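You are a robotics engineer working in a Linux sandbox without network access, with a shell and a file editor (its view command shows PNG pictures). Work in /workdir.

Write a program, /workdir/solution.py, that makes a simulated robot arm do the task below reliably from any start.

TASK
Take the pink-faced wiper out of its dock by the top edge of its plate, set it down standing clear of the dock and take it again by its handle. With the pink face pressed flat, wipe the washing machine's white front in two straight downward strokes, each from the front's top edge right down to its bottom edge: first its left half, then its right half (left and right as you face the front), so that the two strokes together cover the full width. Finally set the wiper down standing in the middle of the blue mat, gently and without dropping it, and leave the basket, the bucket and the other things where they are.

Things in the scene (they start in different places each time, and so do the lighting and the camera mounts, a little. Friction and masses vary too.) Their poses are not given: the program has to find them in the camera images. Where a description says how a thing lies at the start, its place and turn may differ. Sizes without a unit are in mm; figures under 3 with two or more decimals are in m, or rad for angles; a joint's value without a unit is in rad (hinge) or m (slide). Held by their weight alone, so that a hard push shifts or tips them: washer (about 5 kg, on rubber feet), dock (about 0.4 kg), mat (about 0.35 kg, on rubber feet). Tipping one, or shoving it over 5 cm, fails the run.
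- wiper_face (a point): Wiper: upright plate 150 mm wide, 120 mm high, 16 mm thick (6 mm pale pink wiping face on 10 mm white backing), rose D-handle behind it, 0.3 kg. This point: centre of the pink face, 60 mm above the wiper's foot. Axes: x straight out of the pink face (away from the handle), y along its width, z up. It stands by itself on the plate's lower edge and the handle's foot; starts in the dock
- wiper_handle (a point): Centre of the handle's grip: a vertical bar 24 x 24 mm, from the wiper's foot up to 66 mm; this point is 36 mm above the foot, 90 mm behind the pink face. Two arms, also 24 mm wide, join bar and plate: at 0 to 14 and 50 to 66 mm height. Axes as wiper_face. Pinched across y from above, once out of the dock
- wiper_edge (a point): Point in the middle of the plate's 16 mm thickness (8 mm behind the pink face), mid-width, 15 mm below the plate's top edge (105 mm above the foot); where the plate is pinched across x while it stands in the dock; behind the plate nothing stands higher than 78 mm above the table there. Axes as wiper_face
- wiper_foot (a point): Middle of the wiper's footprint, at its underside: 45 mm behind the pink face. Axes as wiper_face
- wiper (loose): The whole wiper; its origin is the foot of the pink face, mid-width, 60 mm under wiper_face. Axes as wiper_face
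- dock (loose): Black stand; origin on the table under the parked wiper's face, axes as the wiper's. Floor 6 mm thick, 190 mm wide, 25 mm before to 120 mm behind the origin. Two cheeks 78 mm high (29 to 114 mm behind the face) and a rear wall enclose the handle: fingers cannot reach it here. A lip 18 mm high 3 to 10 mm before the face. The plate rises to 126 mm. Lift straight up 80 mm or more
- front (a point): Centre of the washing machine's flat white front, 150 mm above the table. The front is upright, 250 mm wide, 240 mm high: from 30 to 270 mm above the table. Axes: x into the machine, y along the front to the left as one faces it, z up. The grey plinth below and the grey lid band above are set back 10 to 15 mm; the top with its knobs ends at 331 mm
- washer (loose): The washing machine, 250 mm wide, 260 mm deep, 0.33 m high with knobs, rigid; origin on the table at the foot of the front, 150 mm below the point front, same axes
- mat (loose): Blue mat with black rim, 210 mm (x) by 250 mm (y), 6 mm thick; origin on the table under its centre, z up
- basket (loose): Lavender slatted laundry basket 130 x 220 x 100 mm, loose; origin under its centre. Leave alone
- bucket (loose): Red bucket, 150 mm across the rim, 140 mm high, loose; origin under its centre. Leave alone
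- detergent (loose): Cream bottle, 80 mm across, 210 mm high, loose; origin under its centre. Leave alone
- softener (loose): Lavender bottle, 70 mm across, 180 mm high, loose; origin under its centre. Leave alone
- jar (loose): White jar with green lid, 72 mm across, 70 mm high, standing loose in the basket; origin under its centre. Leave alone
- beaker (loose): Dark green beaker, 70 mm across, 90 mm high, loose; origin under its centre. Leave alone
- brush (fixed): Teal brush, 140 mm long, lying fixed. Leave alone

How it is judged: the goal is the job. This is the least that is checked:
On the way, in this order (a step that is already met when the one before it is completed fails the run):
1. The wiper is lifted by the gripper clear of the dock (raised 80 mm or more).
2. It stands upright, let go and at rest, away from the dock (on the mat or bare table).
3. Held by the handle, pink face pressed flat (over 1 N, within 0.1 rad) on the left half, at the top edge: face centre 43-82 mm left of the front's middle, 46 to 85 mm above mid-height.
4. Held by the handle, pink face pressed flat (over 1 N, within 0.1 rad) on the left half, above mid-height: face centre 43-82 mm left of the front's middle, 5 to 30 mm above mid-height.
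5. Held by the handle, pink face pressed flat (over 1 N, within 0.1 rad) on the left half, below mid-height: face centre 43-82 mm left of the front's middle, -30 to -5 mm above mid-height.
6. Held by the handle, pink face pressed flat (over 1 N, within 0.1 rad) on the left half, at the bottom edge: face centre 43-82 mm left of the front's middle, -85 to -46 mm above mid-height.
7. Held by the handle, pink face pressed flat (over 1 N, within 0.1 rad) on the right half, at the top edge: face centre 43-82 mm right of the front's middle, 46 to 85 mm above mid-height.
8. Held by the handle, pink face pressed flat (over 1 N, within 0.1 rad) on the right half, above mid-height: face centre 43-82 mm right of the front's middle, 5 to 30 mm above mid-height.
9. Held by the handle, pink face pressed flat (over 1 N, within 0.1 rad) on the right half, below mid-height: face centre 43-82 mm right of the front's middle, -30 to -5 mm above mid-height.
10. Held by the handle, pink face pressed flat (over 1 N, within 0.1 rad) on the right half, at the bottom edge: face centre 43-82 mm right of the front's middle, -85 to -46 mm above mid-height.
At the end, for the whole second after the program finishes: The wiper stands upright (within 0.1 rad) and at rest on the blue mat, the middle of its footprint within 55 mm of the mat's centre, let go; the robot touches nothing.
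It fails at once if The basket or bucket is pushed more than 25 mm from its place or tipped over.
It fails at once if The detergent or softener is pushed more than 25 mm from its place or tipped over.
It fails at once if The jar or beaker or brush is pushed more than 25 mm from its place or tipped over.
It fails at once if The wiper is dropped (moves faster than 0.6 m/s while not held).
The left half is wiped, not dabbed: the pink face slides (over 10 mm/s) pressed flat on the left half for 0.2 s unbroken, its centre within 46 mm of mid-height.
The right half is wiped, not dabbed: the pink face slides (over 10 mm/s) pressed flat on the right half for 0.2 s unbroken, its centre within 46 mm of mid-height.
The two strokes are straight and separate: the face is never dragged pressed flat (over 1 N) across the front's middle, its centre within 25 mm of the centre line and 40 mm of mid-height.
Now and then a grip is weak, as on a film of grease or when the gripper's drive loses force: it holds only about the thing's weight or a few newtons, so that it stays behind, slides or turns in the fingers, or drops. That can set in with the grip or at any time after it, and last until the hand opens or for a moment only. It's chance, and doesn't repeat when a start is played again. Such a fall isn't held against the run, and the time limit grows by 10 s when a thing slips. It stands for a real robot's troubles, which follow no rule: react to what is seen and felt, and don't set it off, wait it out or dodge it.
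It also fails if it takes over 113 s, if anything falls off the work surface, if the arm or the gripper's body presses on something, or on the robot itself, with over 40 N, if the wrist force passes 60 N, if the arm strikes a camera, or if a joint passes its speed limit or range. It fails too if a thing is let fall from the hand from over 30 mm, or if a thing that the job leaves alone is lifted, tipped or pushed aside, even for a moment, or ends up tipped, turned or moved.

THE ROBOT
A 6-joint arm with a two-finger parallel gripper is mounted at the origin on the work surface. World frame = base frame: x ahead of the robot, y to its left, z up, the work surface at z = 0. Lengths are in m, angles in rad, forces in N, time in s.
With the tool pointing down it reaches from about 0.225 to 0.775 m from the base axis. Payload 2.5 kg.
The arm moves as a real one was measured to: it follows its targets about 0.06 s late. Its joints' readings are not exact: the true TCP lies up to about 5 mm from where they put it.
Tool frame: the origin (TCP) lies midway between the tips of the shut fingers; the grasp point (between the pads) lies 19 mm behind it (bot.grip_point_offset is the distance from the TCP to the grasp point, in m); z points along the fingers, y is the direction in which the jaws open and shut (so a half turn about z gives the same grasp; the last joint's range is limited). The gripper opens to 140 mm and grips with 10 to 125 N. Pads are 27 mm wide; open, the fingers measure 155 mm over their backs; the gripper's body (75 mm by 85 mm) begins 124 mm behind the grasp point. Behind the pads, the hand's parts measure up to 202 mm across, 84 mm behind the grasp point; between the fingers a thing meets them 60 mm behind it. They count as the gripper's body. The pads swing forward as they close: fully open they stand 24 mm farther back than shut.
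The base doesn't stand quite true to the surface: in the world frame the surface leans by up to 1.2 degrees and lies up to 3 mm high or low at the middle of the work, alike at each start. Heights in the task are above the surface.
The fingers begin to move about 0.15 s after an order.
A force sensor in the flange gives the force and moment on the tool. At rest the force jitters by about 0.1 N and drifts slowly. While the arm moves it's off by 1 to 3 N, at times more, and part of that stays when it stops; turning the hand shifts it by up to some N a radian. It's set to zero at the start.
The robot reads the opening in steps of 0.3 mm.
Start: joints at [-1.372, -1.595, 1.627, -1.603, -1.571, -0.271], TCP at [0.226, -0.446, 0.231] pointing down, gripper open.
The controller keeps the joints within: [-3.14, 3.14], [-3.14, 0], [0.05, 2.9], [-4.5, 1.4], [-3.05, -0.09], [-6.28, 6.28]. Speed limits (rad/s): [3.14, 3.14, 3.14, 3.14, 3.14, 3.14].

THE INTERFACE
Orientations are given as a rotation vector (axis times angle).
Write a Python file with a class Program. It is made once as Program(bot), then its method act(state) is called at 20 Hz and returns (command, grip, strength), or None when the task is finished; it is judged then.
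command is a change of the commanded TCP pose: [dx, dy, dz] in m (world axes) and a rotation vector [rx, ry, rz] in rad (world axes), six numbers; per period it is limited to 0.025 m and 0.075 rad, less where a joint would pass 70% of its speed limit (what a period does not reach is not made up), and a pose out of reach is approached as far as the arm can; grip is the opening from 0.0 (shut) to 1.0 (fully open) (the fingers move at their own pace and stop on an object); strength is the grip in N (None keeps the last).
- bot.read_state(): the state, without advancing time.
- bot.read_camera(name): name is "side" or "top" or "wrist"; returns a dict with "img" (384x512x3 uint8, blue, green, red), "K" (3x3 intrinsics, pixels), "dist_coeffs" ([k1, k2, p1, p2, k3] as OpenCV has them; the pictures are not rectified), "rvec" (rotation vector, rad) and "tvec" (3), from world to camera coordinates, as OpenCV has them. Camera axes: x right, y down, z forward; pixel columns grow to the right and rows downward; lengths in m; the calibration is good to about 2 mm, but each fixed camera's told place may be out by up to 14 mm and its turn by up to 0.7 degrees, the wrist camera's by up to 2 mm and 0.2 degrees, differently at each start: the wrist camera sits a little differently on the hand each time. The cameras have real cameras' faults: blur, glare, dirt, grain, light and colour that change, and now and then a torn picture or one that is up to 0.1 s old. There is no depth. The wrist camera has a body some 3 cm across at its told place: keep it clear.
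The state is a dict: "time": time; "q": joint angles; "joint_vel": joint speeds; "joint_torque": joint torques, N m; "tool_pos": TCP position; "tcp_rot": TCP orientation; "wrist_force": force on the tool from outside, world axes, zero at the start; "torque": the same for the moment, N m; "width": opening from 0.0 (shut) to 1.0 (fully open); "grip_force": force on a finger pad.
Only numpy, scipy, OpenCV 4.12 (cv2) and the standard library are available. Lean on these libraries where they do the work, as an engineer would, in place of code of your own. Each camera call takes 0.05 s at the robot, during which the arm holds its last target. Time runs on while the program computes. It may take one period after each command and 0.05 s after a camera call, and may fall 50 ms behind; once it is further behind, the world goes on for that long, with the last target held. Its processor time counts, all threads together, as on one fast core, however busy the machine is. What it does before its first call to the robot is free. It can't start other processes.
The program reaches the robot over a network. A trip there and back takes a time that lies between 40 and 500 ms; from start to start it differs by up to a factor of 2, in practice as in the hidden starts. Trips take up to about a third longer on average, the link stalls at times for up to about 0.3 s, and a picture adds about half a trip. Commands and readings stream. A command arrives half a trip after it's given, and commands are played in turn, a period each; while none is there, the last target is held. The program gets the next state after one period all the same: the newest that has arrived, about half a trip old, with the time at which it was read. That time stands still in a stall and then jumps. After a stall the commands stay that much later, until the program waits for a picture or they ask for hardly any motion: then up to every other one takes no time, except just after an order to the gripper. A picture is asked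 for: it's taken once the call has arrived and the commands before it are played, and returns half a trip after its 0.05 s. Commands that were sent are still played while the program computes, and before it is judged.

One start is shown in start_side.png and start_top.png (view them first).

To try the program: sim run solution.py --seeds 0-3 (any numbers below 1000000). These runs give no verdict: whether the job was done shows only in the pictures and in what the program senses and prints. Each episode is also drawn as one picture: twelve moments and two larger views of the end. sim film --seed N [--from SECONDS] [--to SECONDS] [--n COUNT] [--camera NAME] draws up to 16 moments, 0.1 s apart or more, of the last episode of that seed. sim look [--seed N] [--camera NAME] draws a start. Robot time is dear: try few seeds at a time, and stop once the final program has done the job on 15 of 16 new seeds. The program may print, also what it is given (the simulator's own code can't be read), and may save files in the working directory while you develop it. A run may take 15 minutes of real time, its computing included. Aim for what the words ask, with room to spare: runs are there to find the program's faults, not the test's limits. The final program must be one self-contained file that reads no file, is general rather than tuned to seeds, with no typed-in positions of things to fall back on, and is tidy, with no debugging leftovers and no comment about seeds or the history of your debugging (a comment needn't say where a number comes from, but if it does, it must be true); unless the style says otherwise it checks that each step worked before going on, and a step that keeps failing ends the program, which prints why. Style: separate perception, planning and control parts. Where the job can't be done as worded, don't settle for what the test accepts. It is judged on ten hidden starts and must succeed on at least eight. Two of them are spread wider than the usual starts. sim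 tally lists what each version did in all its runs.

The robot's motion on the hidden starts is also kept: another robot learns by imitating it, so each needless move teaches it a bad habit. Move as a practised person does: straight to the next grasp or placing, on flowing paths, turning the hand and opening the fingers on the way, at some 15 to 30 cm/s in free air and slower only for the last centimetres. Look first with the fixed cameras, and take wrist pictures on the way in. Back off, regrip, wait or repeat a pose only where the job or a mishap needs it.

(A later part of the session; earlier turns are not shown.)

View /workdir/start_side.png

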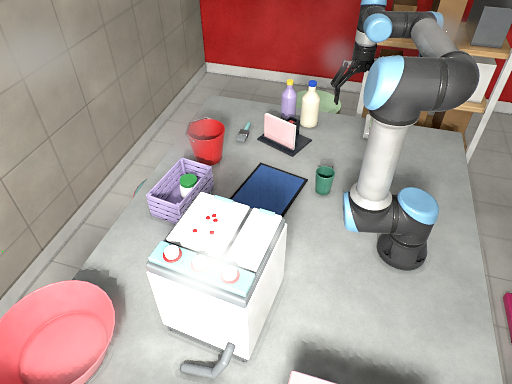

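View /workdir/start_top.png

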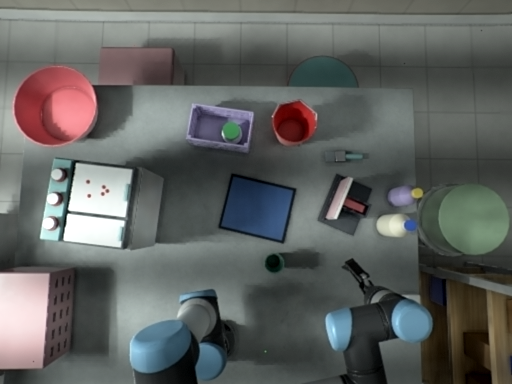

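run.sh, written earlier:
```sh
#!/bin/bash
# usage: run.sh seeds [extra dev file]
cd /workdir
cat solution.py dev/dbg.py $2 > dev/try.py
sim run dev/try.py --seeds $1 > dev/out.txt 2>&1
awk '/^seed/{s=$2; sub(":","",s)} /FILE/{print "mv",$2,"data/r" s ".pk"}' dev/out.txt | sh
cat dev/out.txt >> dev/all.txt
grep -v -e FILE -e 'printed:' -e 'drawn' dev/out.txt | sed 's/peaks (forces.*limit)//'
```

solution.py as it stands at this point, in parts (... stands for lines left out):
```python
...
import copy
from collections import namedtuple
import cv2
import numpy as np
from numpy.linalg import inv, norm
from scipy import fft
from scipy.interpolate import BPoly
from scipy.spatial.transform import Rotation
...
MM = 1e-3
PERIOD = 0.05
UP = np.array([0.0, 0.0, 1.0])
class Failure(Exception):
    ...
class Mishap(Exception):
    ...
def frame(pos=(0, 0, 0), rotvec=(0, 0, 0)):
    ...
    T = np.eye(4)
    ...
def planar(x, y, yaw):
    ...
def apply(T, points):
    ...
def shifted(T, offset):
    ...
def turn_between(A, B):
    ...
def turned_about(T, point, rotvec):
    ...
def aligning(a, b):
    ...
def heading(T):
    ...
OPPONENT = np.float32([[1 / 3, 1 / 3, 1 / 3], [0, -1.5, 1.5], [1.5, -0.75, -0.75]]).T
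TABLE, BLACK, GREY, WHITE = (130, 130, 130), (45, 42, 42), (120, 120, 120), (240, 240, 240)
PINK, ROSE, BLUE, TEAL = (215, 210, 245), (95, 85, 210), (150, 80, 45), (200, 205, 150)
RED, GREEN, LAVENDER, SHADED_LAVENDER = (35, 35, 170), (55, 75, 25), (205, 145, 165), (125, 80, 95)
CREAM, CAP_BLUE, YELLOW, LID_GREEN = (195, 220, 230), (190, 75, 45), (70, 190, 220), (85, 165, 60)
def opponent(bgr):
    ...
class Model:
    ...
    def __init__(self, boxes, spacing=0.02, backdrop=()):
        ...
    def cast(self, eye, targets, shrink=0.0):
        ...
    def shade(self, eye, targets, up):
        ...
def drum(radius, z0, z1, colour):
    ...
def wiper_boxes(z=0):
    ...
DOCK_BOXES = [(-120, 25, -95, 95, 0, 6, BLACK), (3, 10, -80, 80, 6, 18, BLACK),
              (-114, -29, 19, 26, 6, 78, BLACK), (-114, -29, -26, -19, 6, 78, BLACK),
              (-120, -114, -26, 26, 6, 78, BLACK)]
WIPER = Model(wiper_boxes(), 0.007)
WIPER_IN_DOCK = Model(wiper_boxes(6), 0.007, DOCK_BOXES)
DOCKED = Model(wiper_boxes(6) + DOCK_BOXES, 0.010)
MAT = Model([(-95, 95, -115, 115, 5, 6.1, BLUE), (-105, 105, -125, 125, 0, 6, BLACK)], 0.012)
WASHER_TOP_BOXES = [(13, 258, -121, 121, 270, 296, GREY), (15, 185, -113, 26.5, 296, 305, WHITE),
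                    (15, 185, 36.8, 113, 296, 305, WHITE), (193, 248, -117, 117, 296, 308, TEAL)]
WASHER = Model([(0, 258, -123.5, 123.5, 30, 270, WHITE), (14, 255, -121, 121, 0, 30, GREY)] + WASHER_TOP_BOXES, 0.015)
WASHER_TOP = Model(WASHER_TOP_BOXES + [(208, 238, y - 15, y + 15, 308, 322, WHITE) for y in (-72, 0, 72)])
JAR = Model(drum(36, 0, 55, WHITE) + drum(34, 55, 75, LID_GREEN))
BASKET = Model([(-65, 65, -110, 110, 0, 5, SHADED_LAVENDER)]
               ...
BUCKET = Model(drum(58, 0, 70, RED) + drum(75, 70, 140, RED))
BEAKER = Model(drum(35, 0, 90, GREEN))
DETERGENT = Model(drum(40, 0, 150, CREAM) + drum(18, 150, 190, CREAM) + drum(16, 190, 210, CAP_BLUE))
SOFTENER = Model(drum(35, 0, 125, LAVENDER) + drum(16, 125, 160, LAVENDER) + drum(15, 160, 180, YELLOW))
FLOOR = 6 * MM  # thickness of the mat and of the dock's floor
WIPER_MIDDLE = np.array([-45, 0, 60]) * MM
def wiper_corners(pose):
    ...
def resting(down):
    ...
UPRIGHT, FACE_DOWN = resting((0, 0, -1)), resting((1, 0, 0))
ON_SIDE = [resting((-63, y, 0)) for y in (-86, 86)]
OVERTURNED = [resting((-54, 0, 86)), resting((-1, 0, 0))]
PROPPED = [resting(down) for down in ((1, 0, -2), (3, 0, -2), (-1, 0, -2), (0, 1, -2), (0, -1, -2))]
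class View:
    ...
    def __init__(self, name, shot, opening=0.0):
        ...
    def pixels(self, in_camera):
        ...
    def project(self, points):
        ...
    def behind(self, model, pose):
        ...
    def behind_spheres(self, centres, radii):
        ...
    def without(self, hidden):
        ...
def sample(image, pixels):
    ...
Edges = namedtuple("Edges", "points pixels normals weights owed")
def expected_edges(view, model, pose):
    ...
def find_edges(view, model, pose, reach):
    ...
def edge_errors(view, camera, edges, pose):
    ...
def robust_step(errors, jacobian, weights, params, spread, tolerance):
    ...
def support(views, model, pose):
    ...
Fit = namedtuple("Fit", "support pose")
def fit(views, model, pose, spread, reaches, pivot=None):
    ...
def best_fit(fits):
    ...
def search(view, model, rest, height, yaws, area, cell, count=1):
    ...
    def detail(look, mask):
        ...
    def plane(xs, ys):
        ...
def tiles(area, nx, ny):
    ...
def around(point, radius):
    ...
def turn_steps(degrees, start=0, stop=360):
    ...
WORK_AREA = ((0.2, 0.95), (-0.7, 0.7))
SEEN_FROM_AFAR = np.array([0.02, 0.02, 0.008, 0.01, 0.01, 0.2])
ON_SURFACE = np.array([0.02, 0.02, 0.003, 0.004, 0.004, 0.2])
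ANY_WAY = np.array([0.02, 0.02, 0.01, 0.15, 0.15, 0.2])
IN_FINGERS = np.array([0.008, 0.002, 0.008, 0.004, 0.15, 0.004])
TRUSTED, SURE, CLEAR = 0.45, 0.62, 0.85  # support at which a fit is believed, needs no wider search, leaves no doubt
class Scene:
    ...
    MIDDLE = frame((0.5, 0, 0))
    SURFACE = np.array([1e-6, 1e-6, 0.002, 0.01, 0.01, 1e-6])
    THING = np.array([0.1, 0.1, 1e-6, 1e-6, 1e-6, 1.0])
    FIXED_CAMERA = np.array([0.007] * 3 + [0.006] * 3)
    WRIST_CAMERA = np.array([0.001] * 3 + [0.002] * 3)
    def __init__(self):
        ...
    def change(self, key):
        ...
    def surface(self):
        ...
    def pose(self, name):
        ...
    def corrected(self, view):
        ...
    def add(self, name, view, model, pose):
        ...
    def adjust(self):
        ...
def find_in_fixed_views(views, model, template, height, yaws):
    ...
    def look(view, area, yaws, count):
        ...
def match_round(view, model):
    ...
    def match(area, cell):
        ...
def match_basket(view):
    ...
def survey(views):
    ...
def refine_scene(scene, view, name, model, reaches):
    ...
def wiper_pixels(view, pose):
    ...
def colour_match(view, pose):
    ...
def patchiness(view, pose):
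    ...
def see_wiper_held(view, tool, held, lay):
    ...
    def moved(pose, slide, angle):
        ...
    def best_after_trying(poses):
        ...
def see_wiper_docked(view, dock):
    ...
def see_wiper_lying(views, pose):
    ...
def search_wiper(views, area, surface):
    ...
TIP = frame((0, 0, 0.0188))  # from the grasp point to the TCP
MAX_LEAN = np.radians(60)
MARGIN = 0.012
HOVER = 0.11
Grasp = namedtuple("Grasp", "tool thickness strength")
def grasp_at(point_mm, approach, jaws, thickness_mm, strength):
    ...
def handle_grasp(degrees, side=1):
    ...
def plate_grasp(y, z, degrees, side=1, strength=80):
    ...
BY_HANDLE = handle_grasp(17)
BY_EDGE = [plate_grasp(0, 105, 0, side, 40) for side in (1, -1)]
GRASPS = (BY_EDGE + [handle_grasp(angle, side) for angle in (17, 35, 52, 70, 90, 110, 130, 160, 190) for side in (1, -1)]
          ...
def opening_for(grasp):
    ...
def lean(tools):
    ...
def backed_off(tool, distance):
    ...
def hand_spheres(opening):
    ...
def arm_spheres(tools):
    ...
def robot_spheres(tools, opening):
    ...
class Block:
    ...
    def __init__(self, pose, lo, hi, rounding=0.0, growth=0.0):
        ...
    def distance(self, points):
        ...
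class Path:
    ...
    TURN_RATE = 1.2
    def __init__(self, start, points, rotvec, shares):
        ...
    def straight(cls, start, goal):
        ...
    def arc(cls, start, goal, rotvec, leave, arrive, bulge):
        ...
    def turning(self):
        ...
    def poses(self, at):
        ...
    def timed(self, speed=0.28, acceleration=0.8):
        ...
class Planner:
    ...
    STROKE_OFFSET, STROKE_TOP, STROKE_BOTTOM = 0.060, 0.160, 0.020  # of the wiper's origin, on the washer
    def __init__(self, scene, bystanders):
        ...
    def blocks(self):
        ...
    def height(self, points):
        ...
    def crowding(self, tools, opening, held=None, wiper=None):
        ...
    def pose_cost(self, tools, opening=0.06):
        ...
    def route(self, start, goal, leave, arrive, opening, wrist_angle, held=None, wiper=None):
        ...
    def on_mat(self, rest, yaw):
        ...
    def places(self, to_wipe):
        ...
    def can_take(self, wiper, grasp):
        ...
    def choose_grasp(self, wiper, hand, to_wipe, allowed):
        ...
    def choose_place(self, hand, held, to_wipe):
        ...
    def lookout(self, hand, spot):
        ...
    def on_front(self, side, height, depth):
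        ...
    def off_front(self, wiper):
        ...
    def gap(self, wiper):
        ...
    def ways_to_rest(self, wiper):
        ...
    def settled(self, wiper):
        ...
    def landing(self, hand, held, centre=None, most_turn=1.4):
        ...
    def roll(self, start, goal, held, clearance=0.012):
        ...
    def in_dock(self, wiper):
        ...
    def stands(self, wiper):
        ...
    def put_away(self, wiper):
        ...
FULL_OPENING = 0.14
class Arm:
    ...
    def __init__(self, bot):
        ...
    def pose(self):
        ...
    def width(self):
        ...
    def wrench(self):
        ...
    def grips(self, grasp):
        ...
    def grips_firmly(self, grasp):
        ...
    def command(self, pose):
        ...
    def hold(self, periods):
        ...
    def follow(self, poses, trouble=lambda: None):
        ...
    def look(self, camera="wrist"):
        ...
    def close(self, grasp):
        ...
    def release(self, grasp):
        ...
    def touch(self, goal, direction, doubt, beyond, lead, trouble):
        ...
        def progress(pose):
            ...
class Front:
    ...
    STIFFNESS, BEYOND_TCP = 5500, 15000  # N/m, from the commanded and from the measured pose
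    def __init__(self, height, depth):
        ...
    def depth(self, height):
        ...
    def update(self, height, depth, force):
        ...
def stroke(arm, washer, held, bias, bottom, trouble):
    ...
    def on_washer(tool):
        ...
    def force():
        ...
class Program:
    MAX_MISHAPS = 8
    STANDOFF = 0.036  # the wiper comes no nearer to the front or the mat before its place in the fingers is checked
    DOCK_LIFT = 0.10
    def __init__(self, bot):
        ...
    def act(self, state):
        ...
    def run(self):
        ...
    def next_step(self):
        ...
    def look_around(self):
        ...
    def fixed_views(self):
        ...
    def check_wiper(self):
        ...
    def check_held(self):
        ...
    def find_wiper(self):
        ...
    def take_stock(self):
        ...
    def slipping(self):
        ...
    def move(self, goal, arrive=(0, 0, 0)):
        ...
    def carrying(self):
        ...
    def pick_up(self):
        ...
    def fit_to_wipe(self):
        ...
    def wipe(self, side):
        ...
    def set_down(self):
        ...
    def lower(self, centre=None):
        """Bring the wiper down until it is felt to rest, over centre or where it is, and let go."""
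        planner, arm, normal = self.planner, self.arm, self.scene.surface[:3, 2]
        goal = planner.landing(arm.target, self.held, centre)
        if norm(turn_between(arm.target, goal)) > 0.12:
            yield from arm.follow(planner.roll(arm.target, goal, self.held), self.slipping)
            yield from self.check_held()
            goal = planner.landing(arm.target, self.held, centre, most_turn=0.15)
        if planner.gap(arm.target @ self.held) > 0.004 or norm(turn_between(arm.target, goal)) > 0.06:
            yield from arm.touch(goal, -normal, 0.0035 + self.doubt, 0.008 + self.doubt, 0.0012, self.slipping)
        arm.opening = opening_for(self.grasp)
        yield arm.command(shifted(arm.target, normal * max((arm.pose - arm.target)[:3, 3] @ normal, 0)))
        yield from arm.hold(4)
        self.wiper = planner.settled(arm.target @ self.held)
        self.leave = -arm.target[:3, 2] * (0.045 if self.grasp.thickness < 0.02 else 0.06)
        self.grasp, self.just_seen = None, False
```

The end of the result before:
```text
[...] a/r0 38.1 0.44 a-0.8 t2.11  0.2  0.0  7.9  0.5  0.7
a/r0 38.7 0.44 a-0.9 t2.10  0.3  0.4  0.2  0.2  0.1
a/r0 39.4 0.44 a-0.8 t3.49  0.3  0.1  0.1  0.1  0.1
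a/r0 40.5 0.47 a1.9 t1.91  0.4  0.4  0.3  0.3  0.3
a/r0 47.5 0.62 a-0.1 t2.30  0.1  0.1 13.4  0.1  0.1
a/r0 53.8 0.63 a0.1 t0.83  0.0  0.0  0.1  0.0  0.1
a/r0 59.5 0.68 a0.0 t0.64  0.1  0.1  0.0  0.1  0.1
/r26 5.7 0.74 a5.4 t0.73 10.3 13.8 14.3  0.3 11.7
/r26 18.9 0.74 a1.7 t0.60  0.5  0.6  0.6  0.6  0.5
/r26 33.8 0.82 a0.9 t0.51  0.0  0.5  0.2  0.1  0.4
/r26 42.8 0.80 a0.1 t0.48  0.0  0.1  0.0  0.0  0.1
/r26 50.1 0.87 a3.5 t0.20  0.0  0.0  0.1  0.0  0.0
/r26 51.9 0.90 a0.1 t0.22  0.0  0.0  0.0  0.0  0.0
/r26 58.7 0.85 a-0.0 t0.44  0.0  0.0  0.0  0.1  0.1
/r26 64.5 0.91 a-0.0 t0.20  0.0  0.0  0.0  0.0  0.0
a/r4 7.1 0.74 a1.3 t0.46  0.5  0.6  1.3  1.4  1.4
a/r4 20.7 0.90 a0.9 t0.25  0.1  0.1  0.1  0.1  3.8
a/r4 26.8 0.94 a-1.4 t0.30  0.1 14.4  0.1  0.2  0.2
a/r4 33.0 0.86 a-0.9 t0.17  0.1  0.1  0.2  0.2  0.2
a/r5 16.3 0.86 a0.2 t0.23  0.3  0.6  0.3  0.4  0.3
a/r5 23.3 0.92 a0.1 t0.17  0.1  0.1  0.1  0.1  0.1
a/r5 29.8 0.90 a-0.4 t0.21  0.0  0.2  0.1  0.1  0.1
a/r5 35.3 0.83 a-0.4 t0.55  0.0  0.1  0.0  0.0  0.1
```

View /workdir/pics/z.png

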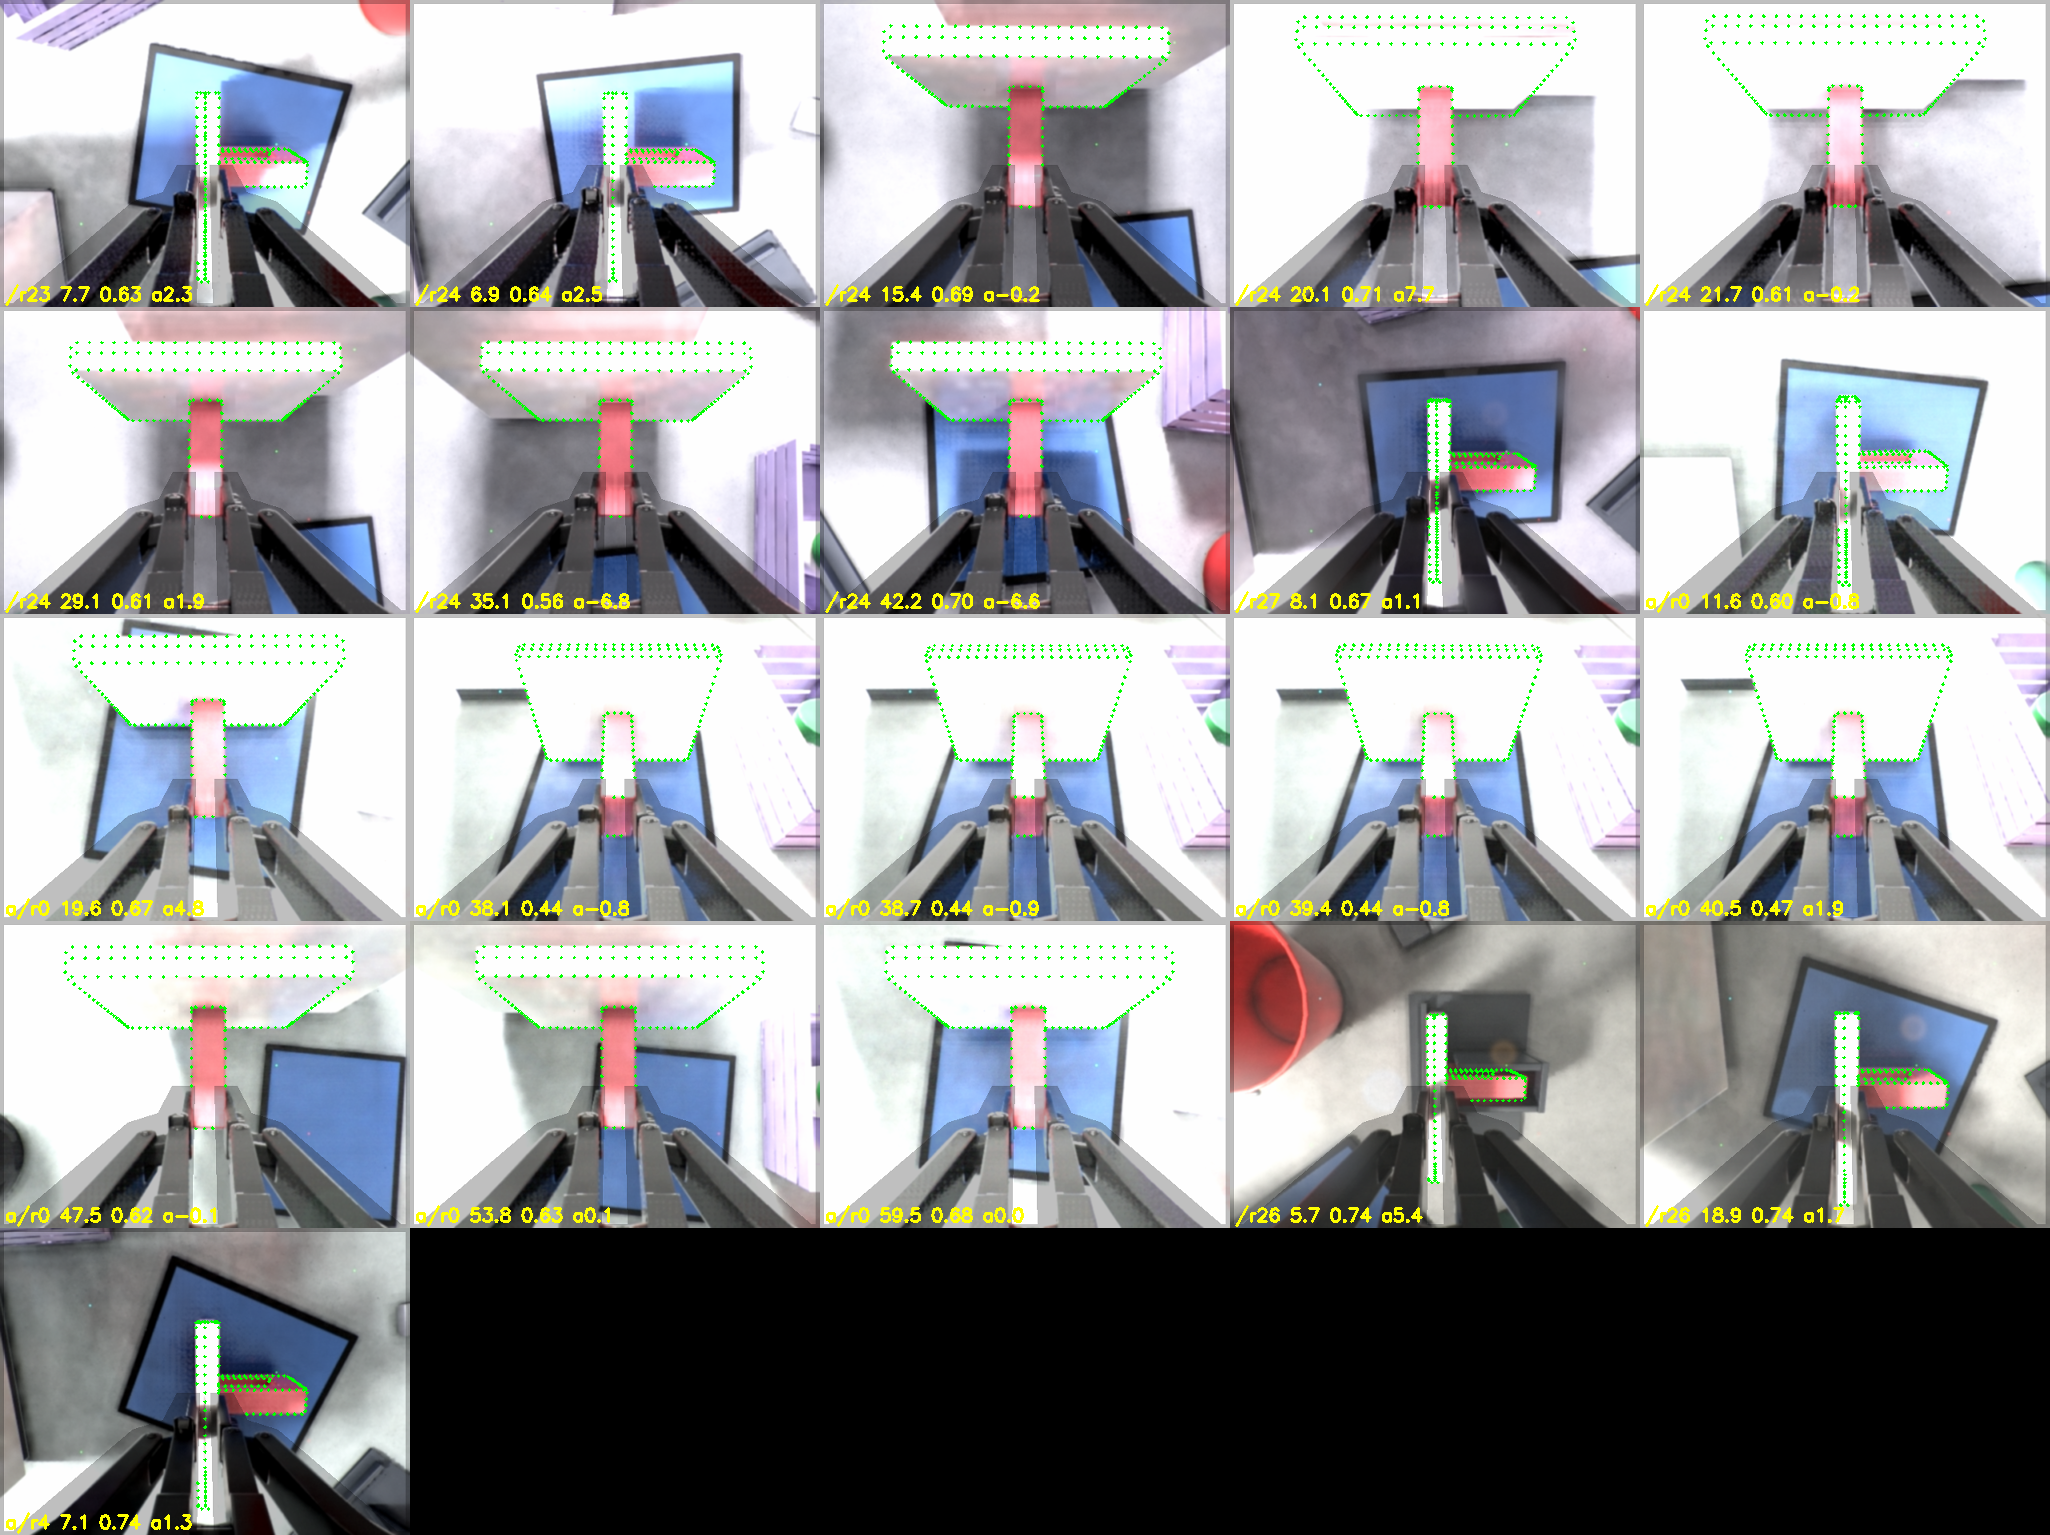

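```bash
cd /workdir && python3 - <<'E'
s=open('solution.py').read()
s=s.replace("> 0.004 or norm(turn_between(arm.target, goal)) > 0.06:","> 0.004:")
open('solution.py','w').write(s)
E
python3 dev/t5.py 2>&1 | cut -c1-200 | tail -32
touch "dev/scen/1_stroke,1,0.8,-0.3,0.8" "dev/scen/2_set_down,1,0.45,6,0.5" "dev/scen/3_set_down,2,0.6,6,0.5" "dev/scen/4_set_down,1,1.2,-0.1,0.5"
dev/run.sh 24,28,29,30 dev/inject.py
```

```text
0 6 0 1.07 0.07 True 0 True 1.50s z231 c0 17ms| 2.25s z216 c0 35ms| 2.20s z153 c0 19ms| 1.55s z177 c0 33ms| 1.30s z177 c0 30ms| 1.90s z73 c0 84ms| 77.0
1 6 0 0.94 0.07 True 0 True 1.55s z231 c0 18ms| 2.55s z217 c0 37ms| 2.20s z153 c0 17ms| 1.45s z177 c0 30ms| 1.30s z177 c0 28ms| 1.20s z82 c0 27ms| 140.0
2 6 0 1.01 0.07 True -0 True 2.00s z231 c0 19ms| 2.35s z217 c0 37ms| 2.20s z154 c0 20ms| 1.60s z177 c0 33ms| 1.30s z177 c0 30ms| 1.55s z87 c0 32ms| 253.0
3 5 0 0.98 0.07 True 0 True 1.50s z231 c0 19ms| 2.35s z219 c0 37ms| 2.20s z155 c0 19ms| 1.30s z179 c0 32ms| 1.30s z179 c0 31ms| 1.30s z88 c0 31ms| 75.0
4 6 0 0.97 0.07 True 0 True 1.40s z231 c0 18ms| 2.25s z216 c0 38ms| 2.20s z152 c0 23ms| 1.40s z177 c0 32ms| 1.30s z176 c0 30ms| 1.50s z72 c0 129ms| 23.0
5 6 0 1.09 0.08 True 0 True 1.70s z231 c0 22ms| 3.00s z216 c0 44ms| 2.20s z152 c0 19ms| 1.30s z177 c0 30ms| 1.30s z177 c0 30ms| 1.35s z86 c0 29ms| 210.0
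6 6 0 0.97 0.07 True -0 True 1.75s z231 c0 20ms| 2.35s z218 c0 39ms| 2.20s z155 c0 21ms| 1.20s z179 c0 32ms| 1.30s z180 c0 31ms| 1.25s z73 c0 83ms| 37.0
7 6 0 1.03 0.07 True -0 True 1.75s z231 c0 18ms| 2.25s z217 c0 36ms| 2.20s z154 c0 19ms| 1.40s z178 c0 30ms| 1.30s z178 c0 30ms| 1.65s z87 c0 32ms| 53.0
8 6 0 0.97 0.07 True 0 True 1.75s z231 c0 19ms| 2.35s z218 c0 38ms| 2.20s z154 c0 20ms| 1.30s z179 c0 32ms| 1.30s z178 c0 32ms| 1.30s z88 c0 31ms| 184.0
[31.03 29.95 27.53 24.28 21.49 20.98 17.5  12.28  5.1   0.    0.13  0.47  0.09  0.    0.    0.    0.    0.    0.    0.    0.    0.    0.    0.    0.    0.    0.    0.    0.    0.    0.    0.    0.  ] 
9 6 0 1.07 0.07 True -0 True 2.15s z231 c0 20ms| 2.25s z216 c0 37ms| 2.20s z153 c0 20ms| 1.15s z178 c0 30ms| 1.30s z178 c0 49ms| 1.65s z102 c5 385ms| 30.0
10 6 0 1.05 0.07 True 0 True 1.90s z231 c0 19ms| 2.10s z215 c0 37ms| 2.20s z153 c0 20ms| 1.80s z178 c0 34ms| 1.30s z177 c0 31ms| 1.65s z86 c0 33ms| 87.0
11 5 0 1.36 0.07 True 0 True 1.60s z231 c0 19ms| 2.60s z216 c0 38ms| 2.20s z154 c0 21ms| 1.50s z179 c0 33ms| 1.30s z179 c0 32ms| 1.20s z84 c0 31ms| 167.0
12 6 0 1.06 0.07 True 0 True 1.50s z231 c0 18ms| 2.30s z216 c0 37ms| 2.20s z153 c0 20ms| 1.30s z177 c0 31ms| 1.30s z177 c0 31ms| 1.40s z86 c0 31ms| 38.0
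13 6 0 1.03 0.06 True 0 True 1.35s z231 c0 18ms| 2.35s z217 c0 34ms| 2.20s z154 c0 19ms| 1.40s z179 c0 29ms| 1.30s z178 c0 29ms| 1.45s z88 c0 29ms| 40.0
seed 24: ran (60.58 s, 1.72 s of it while the program computed)
  : {'wrist_N': 24.31, 'joint_speed': 0.44}
    SCENARIO ['stroke', '1', '0.8', '-0.3', '0.8']
    survey [('washer', '(453.8 140.3 -1.6 | h97.8 tilt0.6)'), ('dock', '(411.0 -294.3 2.4 | h45.1 tilt0.6)'), ('mat', '(589.0 -148.8 1.9 | h13.8 tilt0.6)')] unseen 0.09 0.82 0.88 0.92 0.94 0.99 1.00
      2.5 wiper (411.3 -308.9 10.5 | h44.9 tilt1.2) 0.72 0.77
      6.9 held (1.5 3.7 -4.2 | h0.1 tilt2.5) 13.00 0.67 0.67 0.67 0.67 0.67 0.51
      9.4 touch True at -0.8 mm 0.96
     12.2 wiper (584.0 -118.6 7.9 | h97.8 tilt0.9) 0.73 0.96
     16.2 held (1.7 1.2 -2.6 | h-0.2 tilt0.1) 13.00 0.74 0.74 0.74 0.74 0.74 0.73
     19.0 touch True at 2.7 mm 
    At 20.9 s: the grip has gone weak.
     21.4 held (-6.8 1.5 -6.8 | h-0.1 tilt7.9) 13.00 0.73 0.73 0.69 0.64 0.64 0.63
     22.7 held (0.4 1.6 -4.1 | h-0.0 tilt1.7) 56.00 0.57 0.57 0.57 0.57 0.57 0.57
     25.0 touch True at -1.2 mm 
     26.5 wiper (394.3 117.3 6.4 | h98.0 tilt1.4) 0.68 0.75 0.89
     29.5 held (1.7 0.8 -11.1 | h-0.3 tilt0.5) 13.00 0.70 0.70 0.70 0.58 0.58 0.57
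     32.6 touch True at 2.5 mm 
     34.8 stroke depth 2.2 F min 4.4 mean 7.5 max 12.7
     36.7 held (1.8 0.7 -11.4 | h-0.4 tilt0.5) 13.00 0.69 0.69 0.69 0.69 0.69 0.61
     38.8 held (1.7 0.7 -11.6 | h-0.5 tilt0.4) 13.00 0.77 0.77 0.77 0.77 0.77 0.77
     41.8 touch True at 1.6 mm 0.95
     43.3 wiper (583.3 -119.8 7.7 | h97.6 tilt1.0) 0.70 0.66 0.94
     47.0 held (-3.0 1.5 -12.1 | h0.0 tilt4.7) 56.00 0.67 0.64 0.64 0.64 0.63 0.63
     49.7 touch True at -0.5 mm 
     52.0 stroke depth 1.5 F min 4.1 mean 6.6 max 9.9
     55.0 held (-3.1 1.6 -12.3 | h-0.0 tilt4.7) 14.00 0.75 0.75 0.75 0.75 0.75 0.75
     57.6 touch True at 0.8 mm 0.93
     59.2 wiper (583.0 -119.9 7.7 | h97.7 tilt1.0) 0.72
    Done: both halves wiped, the wiper stands on the mat.
seed 28: ran (46.35 s, 0.78 s of it while the program computed)
  : {'wrist_N': 15.27, 'joint_speed': 0.32}
    SCENARIO ['set_down', '1', '0.45', '6', '0.5']
    survey [('washer', '(522.7 196.4 -2.3 | h84.1 tilt0.6)'), ('dock', '(506.0 -350.6 3.6 | h94.9 tilt0.6)'), ('mat', '(610.9 -35.5 0.4 | h20.3 tilt0.6)')] unseen 0 0.84 0.88 0.91 0.76 1.00 0.89
      3.0 wiper (507.1 -367.0 7.5 | h94.4 tilt1.0) 0.72 0.92
    At 5.5 s: the grip has gone weak.
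    At 5.9 s: the wiper has left the fingers.
      7.0 FOUND (511.5 -329.7 -2.1 | h-25.8 tilt90.1) 12.00 0.88 0.87 0.73 0.73 0.71 0.59
     10.6 wiper (511.2 -330.5 0.5 | h-46.1 tilt90.3) 0.91
     16.0 held (-0.9 0.6 0.2 | h0.1 tilt0.3) 0.95 0.95 0.95 0.95 0.95
     17.7 touch True at 1.3 mm 0.88
     20.0 wiper (639.9 -17.3 3.8 | h53.6 tilt1.0) 0.97
     23.4 held (1.0 0.7 -0.4 | h-0.1 tilt0.1) 14.00 0.88 0.88 0.88 0.87 0.87 0.59
     25.2 touch True at 1.0 mm 0.80
     26.8 wiper (617.6 -7.5 3.5 | h83.9 tilt0.9) 0.98 0.90
     30.2 held (0.8 0.4 -0.4 | h-0.1 tilt0.2) 13.00 0.83 0.83 0.83 0.82 0.82 0.58
     32.3 touch True at -1.7 mm 
     34.6 stroke depth -2.0 F min 3.7 mean 7.6 max 11.5
     36.4 held (0.8 0.4 -0.0 | h-0.2 tilt0.1) 0.86 0.86 0.86 0.86 0.86
     37.9 touch True at -0.2 mm 
     40.1 stroke depth -2.5 F min 5.1 mean 6.8 max 10.8
     41.8 held (0.8 0.4 -0.3 | h-0.2 tilt0.2) 0.89 0.89 0.89 0.89 0.89 0.84
     43.5 touch True at 0.5 mm 0.80
     45.0 wiper (617.4 -7.6 3.5 | h84.0 tilt0.9) 0.97
    Done: both halves wiped, the wiper stands on the mat.
seed 29: ran (52.68 s, 0.73 s of it while the program computed)
  : {'wrist_N': 17.13, 'joint_speed': 0.46}
    SCENARIO ['set_down', '2', '0.6', '6', '0.5']
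    survey [('washer', '(449.7 297.1 -3.9 | h90.7 tilt0.6)'), ('dock', '(519.4 -418.2 3.3 | h61.8 tilt0.6)'), ('mat', '(512.0 -10.6 -0.9 | h17.5 tilt0.6)')] unseen 0 0.85 0.91 0.95 0.92 0.99 0.98
      3.0 wiper (514.8 -427.2 12.8 | h61.9 tilt0.9) 0.76 0.83
      7.8 held (-0.2 2.3 -4.9 | h0.1 tilt1.0) 13.00 0.75 0.75 0.74 0.74 0.69 0.64
     10.6 touch True at 0.9 mm 0.93
     13.5 wiper (511.1 24.2 6.2 | h90.8 tilt0.9) 0.86 0.91
     17.2 held (1.4 -0.3 -3.0 | h0.1 tilt0.3) 0.94 0.94 0.94 0.94 0.67
     19.6 touch True at 0.3 mm 
     21.9 stroke depth -0.0 F min 4.6 mean 8.1 max 13.7
     23.8 held (1.3 -0.4 -3.0 | h0.1 tilt0.3) 0.94 0.94 0.94 0.94 0.85
     25.5 touch True at 0.3 mm 
     27.8 stroke depth 0.0 F min 3.2 mean 6.9 max 12.0
    At 28.9 s: the grip has gone weak.
    At 29.5 s: the wiper has left the fingers.
     30.9 FOUND (505.5 148.5 -2.9 | h-142.3 tilt90.0) 12.00 0.96 0.91 0.60 0.60 0.60 0.27
     33.6 wiper (508.0 148.3 -4.3 | h-84.9 tilt90.2) 0.97
     37.0 held (0.5 -0.5 -1.6 | h-0.0 tilt1.6) 0.95 0.95 0.95 0.95 0.95
     39.0 touch True at 1.1 mm 0.95
     41.9 wiper (513.9 -79.0 8.7 | h-74.0 tilt91.0) 0.97
     46.5 held (0.5 -0.2 0.4 | h0.0 tilt0.3) 13.00 0.80 0.80 0.80 0.80 0.80 0.80
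     48.9 touch True at 1.9 mm 0.94
     51.3 wiper (512.0 21.9 5.9 | h90.2 tilt0.9) 0.85
    Done: both halves wiped, the wiper stands on the mat.
seed 30: ran (35.77 s, 0.65 s of it while the program computed)
  : {'wrist_N': 18.2, 'joint_speed': 0.46}
    SCENARIO ['set_down', '1', '1.2', '-0.1', '0.5']
    survey [('washer', '(471.5 265.4 -2.2 | h100.4 tilt0.6)'), ('dock', '(498.6 -344.2 3.9 | h46.4 tilt0.6)'), ('mat', '(479.7 -86.7 1.3 | h6.5 tilt0.6)')] unseen 0 0.85 0.87 0.90 0.82 0.80 0.96
      2.9 wiper (496.4 -356.3 11.7 | h46.1 tilt0.9) 0.76 0.82
    At 6.3 s: the grip has gone weak.
      6.8 held (0.1 1.3 -3.8 | h0.2 tilt0.4) 13.00 0.86 0.85 0.85 0.85 0.85 0.85
      8.4 held (-0.3 2.9 -6.0 | h0.3 tilt0.7) 13.00 0.85 0.85 0.85 0.85 0.80 0.73
     10.8 touch True at 1.5 mm 0.94
     13.7 wiper (471.7 -53.7 5.7 | h100.2 tilt0.8) 0.83 0.89
     17.4 held (1.4 -0.5 -3.0 | h-0.1 tilt0.1) 0.96 0.96 0.96 0.96 0.93
     20.4 touch True at 3.5 mm 
     22.7 stroke depth 3.2 F min 3.6 mean 7.4 max 9.8
     24.5 held (1.4 -0.4 -3.2 | h-0.0 tilt0.1) 0.92 0.92 0.92 0.92 0.92
     26.0 touch True at -0.3 mm 
     28.3 stroke depth 2.6 F min 4.7 mean 6.9 max 11.5
     30.5 held (1.2 -0.3 -3.5 | h-0.0 tilt0.3) 14.00 0.88 0.88 0.88 0.88 0.88 0.88
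     32.8 touch True at 1.6 mm 0.88
     34.4 wiper (470.2 -54.9 5.7 | h100.1 tilt0.8) 0.83
    Done: both halves wiped, the wiper stands on the mat.
4 run
```

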